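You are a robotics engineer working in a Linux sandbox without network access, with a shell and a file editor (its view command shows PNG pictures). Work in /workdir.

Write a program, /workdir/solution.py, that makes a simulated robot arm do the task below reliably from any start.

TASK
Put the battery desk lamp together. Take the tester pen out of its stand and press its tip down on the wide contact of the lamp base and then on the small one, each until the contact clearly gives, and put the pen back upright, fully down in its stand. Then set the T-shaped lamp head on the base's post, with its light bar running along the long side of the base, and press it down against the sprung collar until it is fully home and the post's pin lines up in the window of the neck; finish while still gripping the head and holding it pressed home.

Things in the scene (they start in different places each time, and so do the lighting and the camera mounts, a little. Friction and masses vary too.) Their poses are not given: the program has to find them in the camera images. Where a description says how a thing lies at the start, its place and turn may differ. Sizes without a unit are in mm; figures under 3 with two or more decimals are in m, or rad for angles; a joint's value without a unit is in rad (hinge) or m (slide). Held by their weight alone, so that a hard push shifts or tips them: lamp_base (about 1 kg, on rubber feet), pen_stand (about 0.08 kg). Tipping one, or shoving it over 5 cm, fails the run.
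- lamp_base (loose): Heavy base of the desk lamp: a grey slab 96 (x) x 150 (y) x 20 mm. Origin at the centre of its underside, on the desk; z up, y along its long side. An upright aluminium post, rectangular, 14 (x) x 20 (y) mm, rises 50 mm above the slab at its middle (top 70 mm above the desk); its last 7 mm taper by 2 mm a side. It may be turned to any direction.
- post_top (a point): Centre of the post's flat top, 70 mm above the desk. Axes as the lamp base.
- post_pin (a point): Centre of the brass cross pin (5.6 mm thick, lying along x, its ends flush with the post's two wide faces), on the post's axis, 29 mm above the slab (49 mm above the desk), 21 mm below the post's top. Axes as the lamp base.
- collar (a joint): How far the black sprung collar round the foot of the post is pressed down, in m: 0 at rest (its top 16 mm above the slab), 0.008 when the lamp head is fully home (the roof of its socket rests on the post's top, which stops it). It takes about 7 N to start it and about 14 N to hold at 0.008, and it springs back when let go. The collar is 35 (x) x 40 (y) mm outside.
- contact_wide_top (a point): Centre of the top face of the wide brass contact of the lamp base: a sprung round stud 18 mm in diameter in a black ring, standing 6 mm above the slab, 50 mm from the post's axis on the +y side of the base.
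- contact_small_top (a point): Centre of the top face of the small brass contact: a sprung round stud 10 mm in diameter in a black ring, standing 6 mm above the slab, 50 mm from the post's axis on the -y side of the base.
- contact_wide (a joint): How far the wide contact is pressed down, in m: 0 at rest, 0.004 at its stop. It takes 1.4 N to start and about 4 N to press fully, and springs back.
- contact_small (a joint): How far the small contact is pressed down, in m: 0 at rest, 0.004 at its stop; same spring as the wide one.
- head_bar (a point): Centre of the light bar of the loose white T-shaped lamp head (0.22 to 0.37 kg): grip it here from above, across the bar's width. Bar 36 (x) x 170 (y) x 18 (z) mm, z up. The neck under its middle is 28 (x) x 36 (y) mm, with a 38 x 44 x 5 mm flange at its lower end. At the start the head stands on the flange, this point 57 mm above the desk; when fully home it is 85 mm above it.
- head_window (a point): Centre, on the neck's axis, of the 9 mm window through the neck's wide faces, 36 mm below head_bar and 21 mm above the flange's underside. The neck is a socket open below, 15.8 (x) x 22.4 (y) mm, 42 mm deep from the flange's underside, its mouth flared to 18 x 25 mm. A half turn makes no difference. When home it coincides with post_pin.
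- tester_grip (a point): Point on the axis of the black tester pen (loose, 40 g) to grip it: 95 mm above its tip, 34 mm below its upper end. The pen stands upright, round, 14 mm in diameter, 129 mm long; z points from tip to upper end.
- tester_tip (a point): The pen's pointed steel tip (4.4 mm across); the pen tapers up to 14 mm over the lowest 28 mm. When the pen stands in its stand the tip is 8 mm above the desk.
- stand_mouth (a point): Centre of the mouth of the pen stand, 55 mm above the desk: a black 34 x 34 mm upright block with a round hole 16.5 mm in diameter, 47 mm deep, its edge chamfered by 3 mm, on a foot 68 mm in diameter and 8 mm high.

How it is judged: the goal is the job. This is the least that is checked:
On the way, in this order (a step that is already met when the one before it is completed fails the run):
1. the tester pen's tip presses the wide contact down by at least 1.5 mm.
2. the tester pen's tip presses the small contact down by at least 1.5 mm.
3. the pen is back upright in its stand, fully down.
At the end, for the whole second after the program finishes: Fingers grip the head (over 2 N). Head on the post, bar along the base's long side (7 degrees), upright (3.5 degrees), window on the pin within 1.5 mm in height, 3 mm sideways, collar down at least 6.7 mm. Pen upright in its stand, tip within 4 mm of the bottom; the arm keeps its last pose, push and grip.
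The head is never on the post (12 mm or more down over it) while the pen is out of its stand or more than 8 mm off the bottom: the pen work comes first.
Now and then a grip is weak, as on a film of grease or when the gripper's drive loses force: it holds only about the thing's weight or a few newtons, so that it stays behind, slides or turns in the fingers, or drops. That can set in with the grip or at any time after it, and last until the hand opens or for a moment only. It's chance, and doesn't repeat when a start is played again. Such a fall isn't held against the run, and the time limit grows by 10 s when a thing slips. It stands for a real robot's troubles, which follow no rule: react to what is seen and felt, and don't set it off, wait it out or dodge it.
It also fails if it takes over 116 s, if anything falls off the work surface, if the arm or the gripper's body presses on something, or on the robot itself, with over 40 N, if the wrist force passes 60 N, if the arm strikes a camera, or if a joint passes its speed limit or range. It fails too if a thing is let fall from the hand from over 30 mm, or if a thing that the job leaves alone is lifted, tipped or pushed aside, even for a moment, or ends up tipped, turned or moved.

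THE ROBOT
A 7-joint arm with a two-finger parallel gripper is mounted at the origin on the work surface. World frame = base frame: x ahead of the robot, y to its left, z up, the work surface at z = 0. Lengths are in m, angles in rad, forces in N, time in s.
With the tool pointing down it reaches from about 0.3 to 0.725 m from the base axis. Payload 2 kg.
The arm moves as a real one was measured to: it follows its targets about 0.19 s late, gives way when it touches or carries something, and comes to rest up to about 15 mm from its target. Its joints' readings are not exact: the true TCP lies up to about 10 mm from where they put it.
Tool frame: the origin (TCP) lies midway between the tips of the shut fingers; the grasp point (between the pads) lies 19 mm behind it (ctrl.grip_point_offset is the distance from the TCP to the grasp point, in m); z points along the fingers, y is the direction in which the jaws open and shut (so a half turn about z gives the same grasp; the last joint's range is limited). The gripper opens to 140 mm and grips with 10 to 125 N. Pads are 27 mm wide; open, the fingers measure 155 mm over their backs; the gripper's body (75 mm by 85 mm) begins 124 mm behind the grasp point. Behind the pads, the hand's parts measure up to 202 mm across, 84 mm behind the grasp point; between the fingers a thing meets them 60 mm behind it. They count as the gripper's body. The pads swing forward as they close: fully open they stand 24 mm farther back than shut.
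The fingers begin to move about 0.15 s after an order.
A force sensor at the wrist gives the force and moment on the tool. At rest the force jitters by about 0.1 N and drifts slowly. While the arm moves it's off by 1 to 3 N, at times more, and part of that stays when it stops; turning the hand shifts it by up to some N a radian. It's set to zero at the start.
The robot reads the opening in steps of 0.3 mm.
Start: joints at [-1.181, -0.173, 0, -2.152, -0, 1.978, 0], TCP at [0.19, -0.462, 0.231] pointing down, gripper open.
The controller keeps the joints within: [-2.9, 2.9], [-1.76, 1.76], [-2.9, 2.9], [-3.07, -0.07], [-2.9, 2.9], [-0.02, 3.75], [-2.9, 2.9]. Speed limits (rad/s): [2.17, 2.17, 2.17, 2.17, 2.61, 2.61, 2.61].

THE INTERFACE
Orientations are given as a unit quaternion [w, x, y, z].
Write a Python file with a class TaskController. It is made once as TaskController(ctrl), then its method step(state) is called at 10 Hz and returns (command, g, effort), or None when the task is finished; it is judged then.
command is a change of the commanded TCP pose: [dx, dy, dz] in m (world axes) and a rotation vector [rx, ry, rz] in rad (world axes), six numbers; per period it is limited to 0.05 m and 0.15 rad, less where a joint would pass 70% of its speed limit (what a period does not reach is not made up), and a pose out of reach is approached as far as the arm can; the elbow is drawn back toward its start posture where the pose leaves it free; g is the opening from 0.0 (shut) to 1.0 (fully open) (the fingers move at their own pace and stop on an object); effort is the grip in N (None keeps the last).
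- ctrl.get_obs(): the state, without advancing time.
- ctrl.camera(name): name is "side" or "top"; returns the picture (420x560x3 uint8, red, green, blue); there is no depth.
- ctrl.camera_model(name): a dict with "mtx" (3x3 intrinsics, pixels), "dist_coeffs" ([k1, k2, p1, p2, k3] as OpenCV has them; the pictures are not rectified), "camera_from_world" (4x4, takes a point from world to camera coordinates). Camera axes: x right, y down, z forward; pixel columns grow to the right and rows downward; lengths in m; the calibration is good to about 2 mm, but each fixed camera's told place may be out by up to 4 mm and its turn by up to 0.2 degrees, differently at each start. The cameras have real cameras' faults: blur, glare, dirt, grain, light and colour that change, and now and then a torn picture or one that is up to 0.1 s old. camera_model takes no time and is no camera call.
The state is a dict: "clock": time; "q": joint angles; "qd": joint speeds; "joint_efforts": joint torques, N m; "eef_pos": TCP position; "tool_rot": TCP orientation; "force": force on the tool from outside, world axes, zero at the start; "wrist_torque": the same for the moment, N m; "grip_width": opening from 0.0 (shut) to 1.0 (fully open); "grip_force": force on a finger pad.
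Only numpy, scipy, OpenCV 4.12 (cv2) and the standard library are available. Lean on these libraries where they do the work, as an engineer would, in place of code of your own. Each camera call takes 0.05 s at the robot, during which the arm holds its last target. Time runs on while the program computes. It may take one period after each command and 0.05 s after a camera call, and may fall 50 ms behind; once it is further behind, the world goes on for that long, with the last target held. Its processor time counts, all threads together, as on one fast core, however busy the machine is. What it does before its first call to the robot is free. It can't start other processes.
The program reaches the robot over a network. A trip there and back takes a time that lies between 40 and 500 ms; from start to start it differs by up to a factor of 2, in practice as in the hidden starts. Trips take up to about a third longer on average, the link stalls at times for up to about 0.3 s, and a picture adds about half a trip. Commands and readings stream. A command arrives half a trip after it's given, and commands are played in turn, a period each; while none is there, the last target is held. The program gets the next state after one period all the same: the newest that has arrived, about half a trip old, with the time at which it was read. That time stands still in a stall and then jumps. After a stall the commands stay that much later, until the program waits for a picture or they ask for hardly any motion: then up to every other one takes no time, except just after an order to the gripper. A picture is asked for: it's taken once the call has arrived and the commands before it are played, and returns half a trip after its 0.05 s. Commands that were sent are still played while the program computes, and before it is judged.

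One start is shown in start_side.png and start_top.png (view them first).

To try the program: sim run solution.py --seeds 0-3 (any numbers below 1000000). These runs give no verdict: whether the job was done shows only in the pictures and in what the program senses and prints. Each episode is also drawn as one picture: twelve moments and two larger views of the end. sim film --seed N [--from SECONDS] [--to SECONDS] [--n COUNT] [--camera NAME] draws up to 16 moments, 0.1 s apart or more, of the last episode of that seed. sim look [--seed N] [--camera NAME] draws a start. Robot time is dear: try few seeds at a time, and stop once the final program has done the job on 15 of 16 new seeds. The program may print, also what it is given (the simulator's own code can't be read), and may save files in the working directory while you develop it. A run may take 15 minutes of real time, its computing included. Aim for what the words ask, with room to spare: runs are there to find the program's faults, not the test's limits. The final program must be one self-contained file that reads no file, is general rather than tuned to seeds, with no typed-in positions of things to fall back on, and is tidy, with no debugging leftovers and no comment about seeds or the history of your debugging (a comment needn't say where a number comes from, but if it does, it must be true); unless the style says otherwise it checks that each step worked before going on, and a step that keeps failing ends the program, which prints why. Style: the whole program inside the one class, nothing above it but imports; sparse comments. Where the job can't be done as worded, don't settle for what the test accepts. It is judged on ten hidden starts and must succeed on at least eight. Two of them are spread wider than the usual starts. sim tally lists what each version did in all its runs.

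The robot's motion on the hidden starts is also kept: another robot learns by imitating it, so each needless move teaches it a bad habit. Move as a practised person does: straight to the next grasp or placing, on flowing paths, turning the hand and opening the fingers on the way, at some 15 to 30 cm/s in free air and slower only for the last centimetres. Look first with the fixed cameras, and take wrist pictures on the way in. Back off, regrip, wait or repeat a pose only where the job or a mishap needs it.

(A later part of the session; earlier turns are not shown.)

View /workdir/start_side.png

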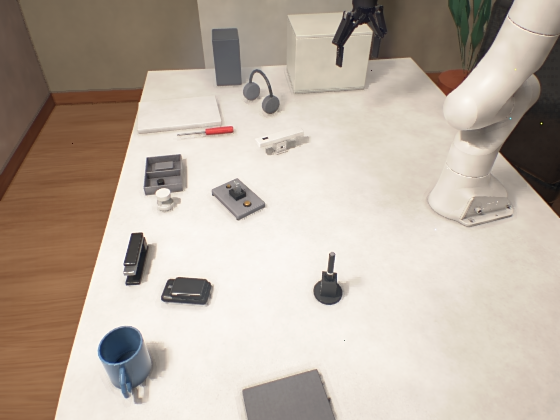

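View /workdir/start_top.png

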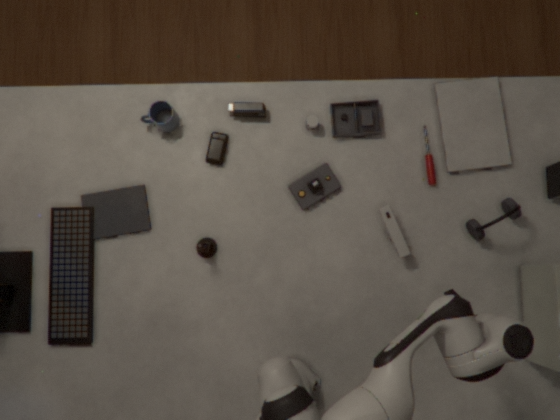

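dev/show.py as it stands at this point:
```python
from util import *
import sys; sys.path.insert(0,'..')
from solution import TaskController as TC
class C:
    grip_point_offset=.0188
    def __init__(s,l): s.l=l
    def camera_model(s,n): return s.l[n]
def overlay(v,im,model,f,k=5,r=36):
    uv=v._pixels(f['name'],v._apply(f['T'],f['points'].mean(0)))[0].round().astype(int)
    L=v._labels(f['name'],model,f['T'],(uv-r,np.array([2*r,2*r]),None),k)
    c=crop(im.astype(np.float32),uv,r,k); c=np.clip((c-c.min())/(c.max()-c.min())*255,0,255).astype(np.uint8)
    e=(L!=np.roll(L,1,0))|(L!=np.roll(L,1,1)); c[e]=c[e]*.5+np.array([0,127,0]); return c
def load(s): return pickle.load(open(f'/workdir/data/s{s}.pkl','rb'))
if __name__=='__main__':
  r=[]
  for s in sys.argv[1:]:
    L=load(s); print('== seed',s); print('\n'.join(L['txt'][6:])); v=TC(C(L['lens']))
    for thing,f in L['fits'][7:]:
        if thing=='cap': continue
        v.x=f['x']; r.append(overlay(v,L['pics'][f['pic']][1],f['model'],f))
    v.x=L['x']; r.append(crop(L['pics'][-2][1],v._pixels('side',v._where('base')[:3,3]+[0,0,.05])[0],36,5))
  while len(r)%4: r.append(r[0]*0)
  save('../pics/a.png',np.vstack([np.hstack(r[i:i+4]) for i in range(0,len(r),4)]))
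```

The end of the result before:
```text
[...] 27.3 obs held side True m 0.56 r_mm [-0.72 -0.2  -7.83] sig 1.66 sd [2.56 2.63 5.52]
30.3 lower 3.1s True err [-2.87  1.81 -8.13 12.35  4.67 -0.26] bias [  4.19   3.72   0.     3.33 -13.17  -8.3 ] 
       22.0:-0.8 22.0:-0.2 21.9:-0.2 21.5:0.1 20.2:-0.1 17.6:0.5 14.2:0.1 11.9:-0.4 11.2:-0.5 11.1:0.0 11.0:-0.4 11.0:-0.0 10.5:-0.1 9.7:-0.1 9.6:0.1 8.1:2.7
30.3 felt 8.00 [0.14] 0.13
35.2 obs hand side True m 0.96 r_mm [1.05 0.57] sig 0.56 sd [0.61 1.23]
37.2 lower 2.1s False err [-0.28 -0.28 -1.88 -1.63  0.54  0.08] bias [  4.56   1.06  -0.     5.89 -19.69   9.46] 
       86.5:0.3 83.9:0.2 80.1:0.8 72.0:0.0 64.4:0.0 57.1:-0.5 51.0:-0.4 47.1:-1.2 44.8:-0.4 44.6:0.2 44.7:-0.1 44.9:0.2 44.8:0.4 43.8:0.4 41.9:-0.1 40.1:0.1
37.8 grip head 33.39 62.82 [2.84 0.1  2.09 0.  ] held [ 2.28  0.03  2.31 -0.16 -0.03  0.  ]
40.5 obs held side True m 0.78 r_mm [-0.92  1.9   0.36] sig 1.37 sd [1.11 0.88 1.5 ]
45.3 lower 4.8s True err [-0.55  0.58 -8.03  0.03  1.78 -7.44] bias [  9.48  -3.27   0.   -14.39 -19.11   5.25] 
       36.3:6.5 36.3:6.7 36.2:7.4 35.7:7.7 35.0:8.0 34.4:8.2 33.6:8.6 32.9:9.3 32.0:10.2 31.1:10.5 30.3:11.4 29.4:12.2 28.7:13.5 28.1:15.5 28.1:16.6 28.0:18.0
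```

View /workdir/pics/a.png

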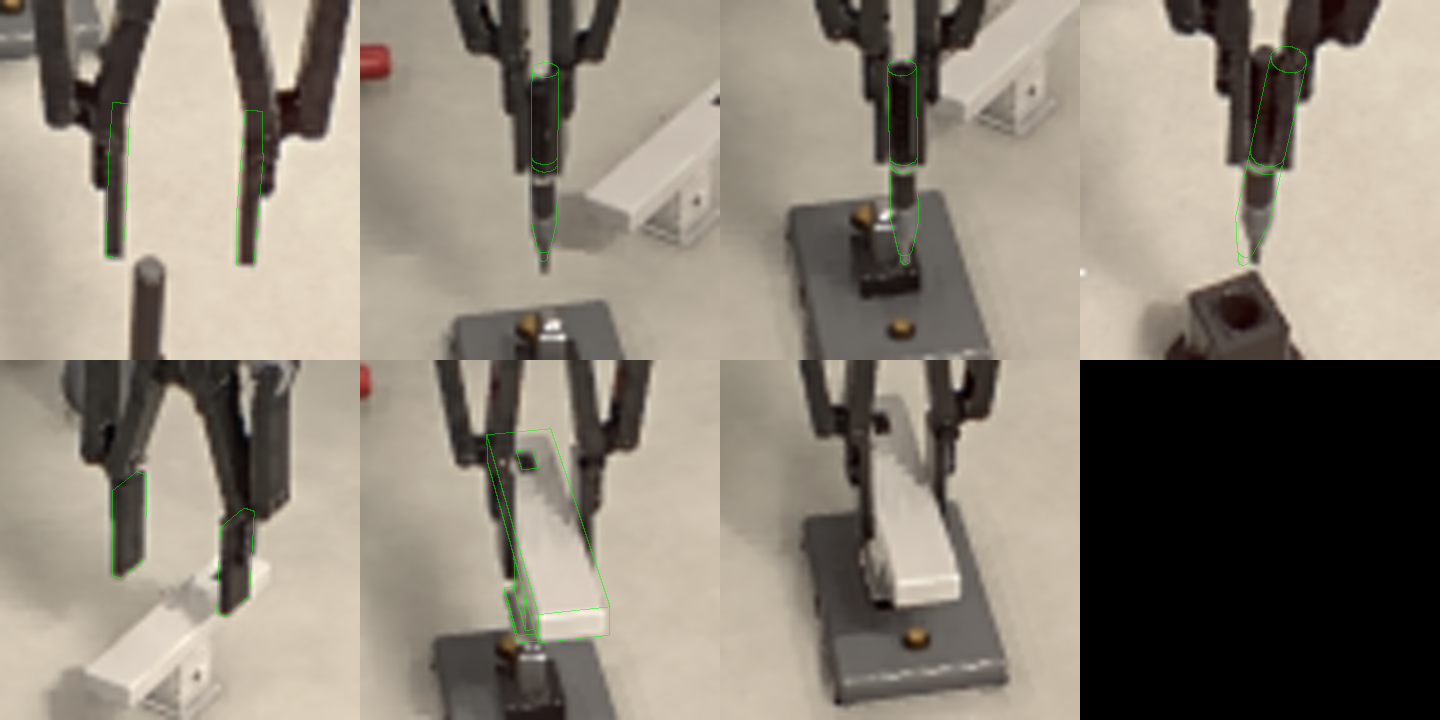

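```bash
cd /workdir/dev; cat > plot.py <<'E'
from show import *
from scipy.spatial.transform import Rotation as R
def plot(s):
    L=load(s); S=L['steps']; t=np.array([x[0]['clock'] for x in S]); W=1800
    p=np.array([x[0]['eef_pos'] for x in S]); c=np.array([x[1][:3,3] for x in S]); F=np.array([x[0]['force'] for x in S])
    sp=np.r_[0,np.linalg.norm(np.diff(p,axis=0),axis=1)/np.maximum(np.diff(t),.05)]
    def panel(ys,lo,hi,name,H=170):
        im=np.full((H,W,3),255,np.uint8)
        for k in range(0,int(t[-1])+1): x=int(k/t[-1]*(W-1)); cv2.line(im,(x,0),(x,H),(225,)*3 if k%5 else (170,)*3); k%5 or cv2.putText(im,str(k),(x+2,H-3),0,.4,(0,0,0))
        for y,col in zip(ys,[(255,0,0),(0,150,0),(0,0,255)]): cv2.polylines(im,[np.c_[t/t[-1]*(W-1),(hi-y)/(hi-lo)*(H-1)].astype(np.int32)],False,col,1,cv2.LINE_AA)
        cv2.putText(im,f'{s} {name} {lo}..{hi}',(3,12),0,.45,(0,0,0)); im[-1]=0; return im
    return np.vstack([panel([c[:,2],p[:,2]],.02,.25,'z',260),panel([sp],0,.4,'speed',120),panel(F.T,-8,28,'F'),panel([np.array([x[0]['grip_width']*140 for x in S]),np.array([x[0]['grip_force'] for x in S])],0,100,'grip',90)])
save('../pics/p.png',np.vstack([plot(s) for s in sys.argv[1:]]))
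E
python3 plot.py 0; cat > v.py <<'E'
from show import *
L=load(0); v=TC(C(L['lens'])); r=[]
for th,f in L['fits']:
    if th=='held' and len(r)<3:
        v.x=f['x']; uv=v._pixels('side',v._apply(f['T'],[0,0,.04]))[0]; r.append(crop(L['pics'][f['pic']][1],uv,22,12))
save('../pics/b.png',np.hstack(r))
E
python3 v.py
```

View /workdir/pics/p.png

View /workdir/pics/b.png

View /workdir/pics/film_30_0.png

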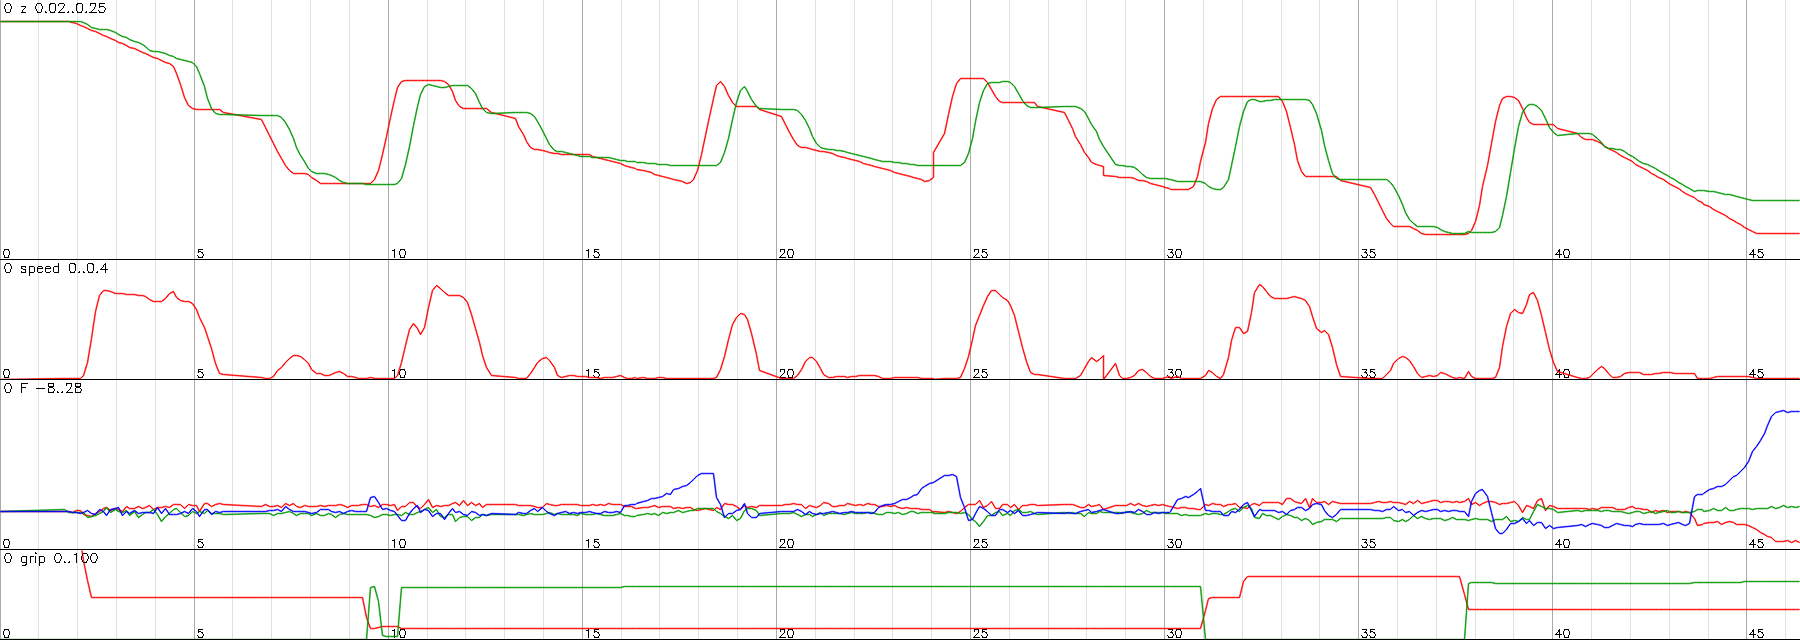

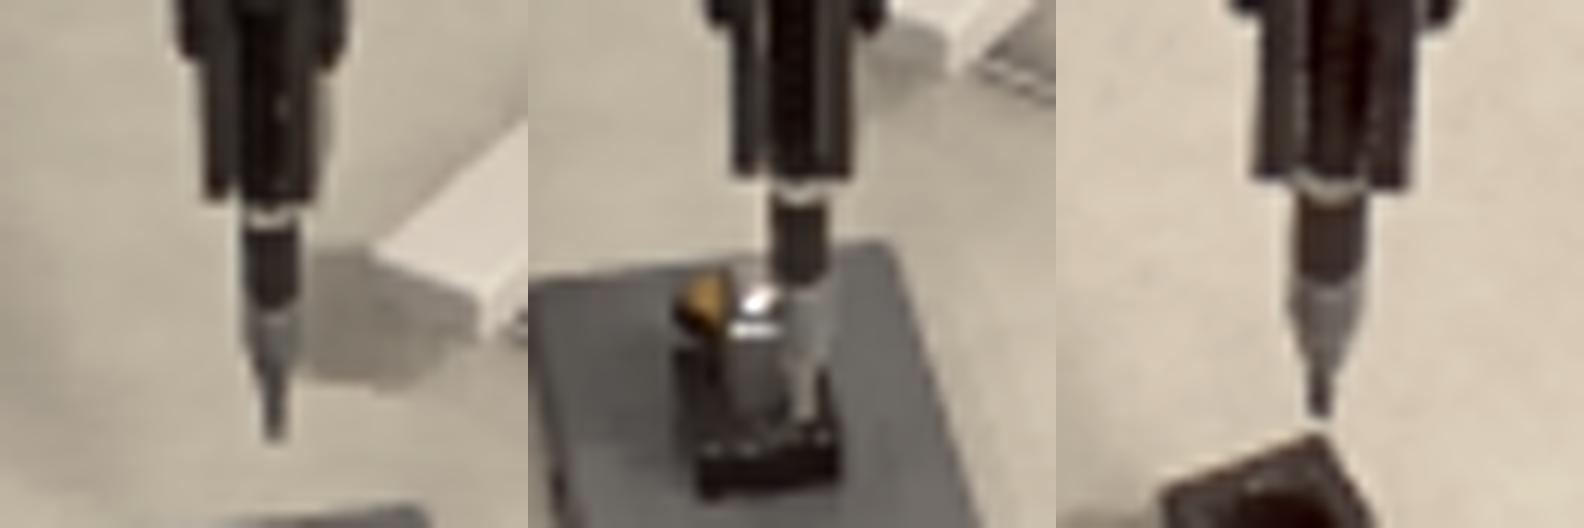

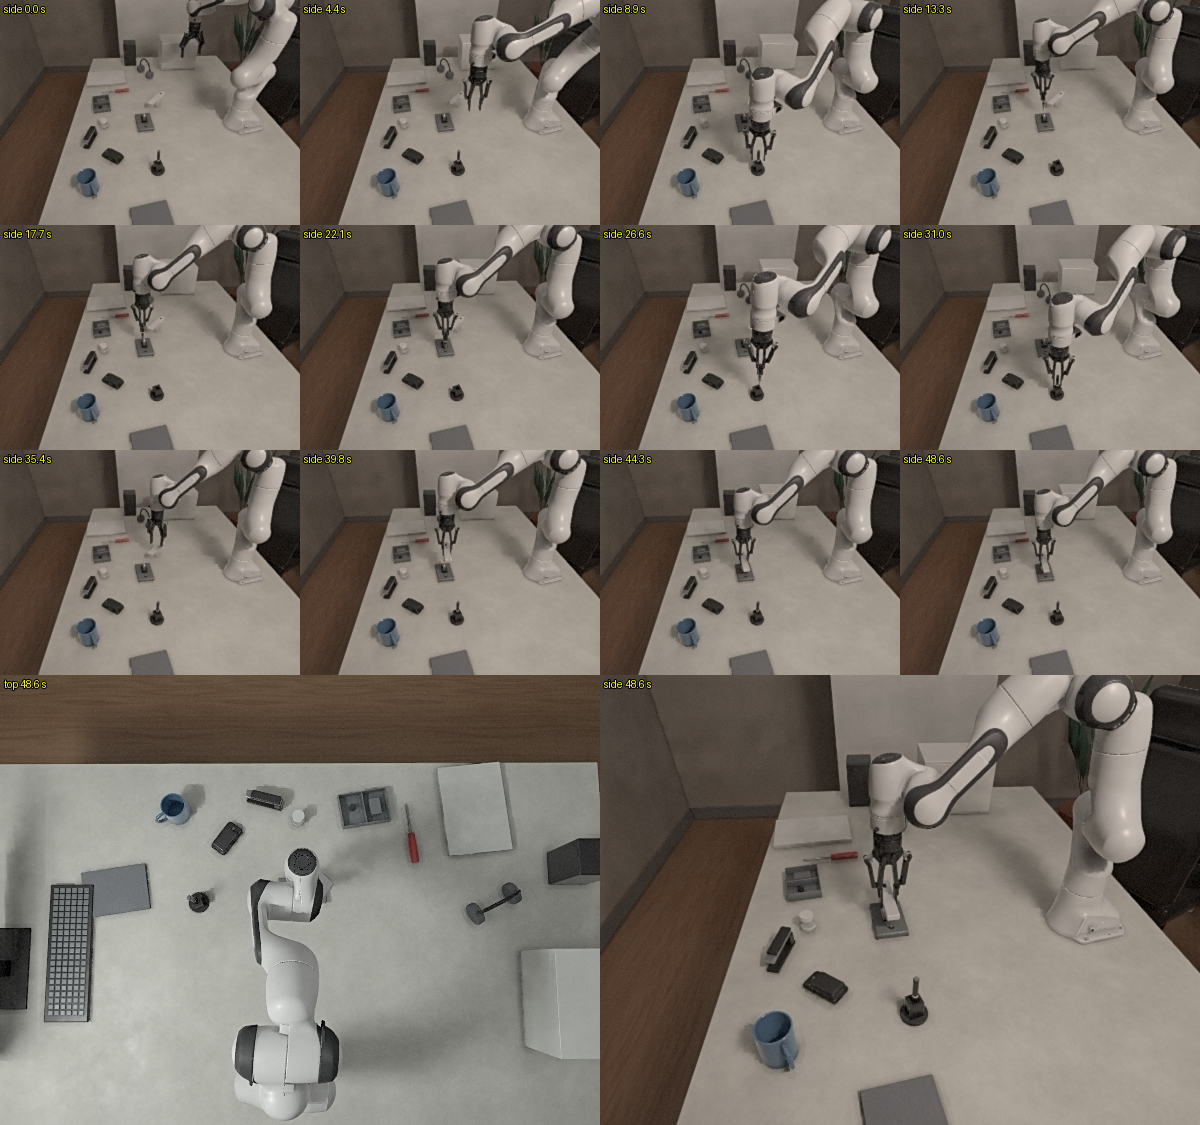

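```bash
cd /workdir/dev; cat > v.py <<'E'
from show import *
np.set_printoptions(precision=2,suppress=True,linewidth=200)
L=load(0); v=TC(C(L['lens'])); rod=v._round
bd=L['pics'][1][1].astype(np.float32)
def pen(a,b,d,t): return rod(4.4,4.4,t,a,.4)+rod(d,14,a,b,.5)+rod(14,14,b,66,.21)+rod(14,14,66,71,.9)+rod(14,14,71,127,.21)
fs=[f for th,f in L['fits'] if th=='held'][:3]
def ev(m,show=False):
    o=[];r=[]
    for f in fs:
        n,im,v.state,v.x,v.P,v.holding,v.gripped=L['pics'][f['pic']]; T=v._where('held')
        clear=1-v._outline('side',sum(v._fingers(),[]),v._where('hand'),0)
        g=v._fit('side',im.astype(np.float32),m,T,v._across('side'),clear,bd,12); o+=[g['match'],*(v._camera('side')[:2,:3]@(g['T']-T)[:3,3]*1e3)]
        r.append(overlay(v,im,m,g,10,26))
    if show: save('../pics/b.png',np.hstack(r))
    return np.array(o)
for a in (6,9,12,15):
  for b in (26,28,31,34):
    print(a,b,ev(pen(a,b,4.4,1)))
ev(pen(9,28,4.4,1),1)
o=[]
for fn in glob.glob('../data/cap_*.pkl'):
    d=pickle.load(open(fn,'rb')); v=TC(C(d['cm'])); v.state=d['st']; im=d['im']['top'][0].astype(np.float32); T0=v._where('cap')
    _,T=v._match('top',im.mean(2),v.models['cap'],T0,8); f=v._fit('top',im,v.models['cap'],T,v._desk_moves(None)); o.append([*(np.linalg.inv(T0)@f['T'])[:2,3]*1e3,f['match']])
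print(np.array(o).T,np.mean(o,0),np.std(o,0))
E
python3 v.py
```

View /workdir/pics/b.png

```text
6 26 [ 0.93 -0.08  2.57  0.88  0.25  1.34  0.84 -0.92  0.73]
6 28 [ 0.93 -0.1   2.6   0.88  0.34  1.37  0.85 -0.9   0.72]
6 31 [ 0.94 -0.15  2.65  0.89  0.26  1.46  0.86 -0.91  0.8 ]
6 34 [ 0.95 -0.17  2.61  0.91  0.1   1.54  0.86 -0.89  0.9 ]
9 26 [ 0.93 -0.06  2.51  0.87  0.34  1.36  0.84 -0.9   0.72]
9 28 [ 0.94 -0.01  2.57  0.88  0.3   1.38  0.85 -0.89  0.73]
9 31 [ 0.94 -0.06  2.58  0.89  0.27  1.48  0.85 -0.9   0.78]
9 34 [ 0.95 -0.23  2.73  0.9   0.16  1.57  0.86 -0.87  0.86]
12 26 [ 0.93 -0.07  2.55  0.87  0.36  1.4   0.84 -0.89  0.69]
12 28 [ 0.94 -0.03  2.56  0.88  0.34  1.42  0.85 -0.86  0.65]
12 31 [ 0.95 -0.09  2.7   0.89  0.29  1.55  0.86 -0.88  0.77]
12 34 [ 0.95 -0.19  2.84  0.9   0.18  1.6   0.86 -0.89  0.84]
15 26 [ 0.94 -0.11  2.62  0.87  0.39  1.42  0.84 -0.88  0.66]
15 28 [ 0.94 -0.08  2.61  0.89  0.33  1.43  0.85 -0.86  0.66]
15 31 [ 0.95 -0.13  2.78  0.89  0.25  1.54  0.86 -0.84  0.79]
15 34 [ 0.95 -0.26  2.89  0.9   0.15  1.61  0.86 -0.82  0.8 ]
[[ -4.5   -9.97  -4.27  -2.76  -8.79  -4.94  -1.74  -0.51   0.7   -0.64  -5.94   0.03  -4.34   2.22  -2.69  -4.86  -8.1   -4.35  -2.07  -4.48  -1.61  -6.51   1.39  -0.72  -2.54  -1.62  -1.11  -4.37]
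 [ -6.02  -6.91  -8.16  -9.07  -6.06  -5.23  -2.83 -10.72  -5.35  -3.11  -2.56  -4.61  -4.15  -7.65  -5.61 -11.83  -4.59 -10.75  -7.84  -5.33  -6.77  -7.63  -3.86  -2.07 -10.75  -3.38  -4.73  -3.03]
 [  0.95   0.99   0.99   0.99   0.99   0.98   0.97   0.99   0.99   0.98   0.98   0.98   0.96   0.99   0.99   0.88   0.99   0.9    0.99   0.99   0.9    0.84   0.97   0.85   0.99   0.99   0.99   0.98]] [-3.18 -6.09  0.96] [2.95 2.69 0.04]
```

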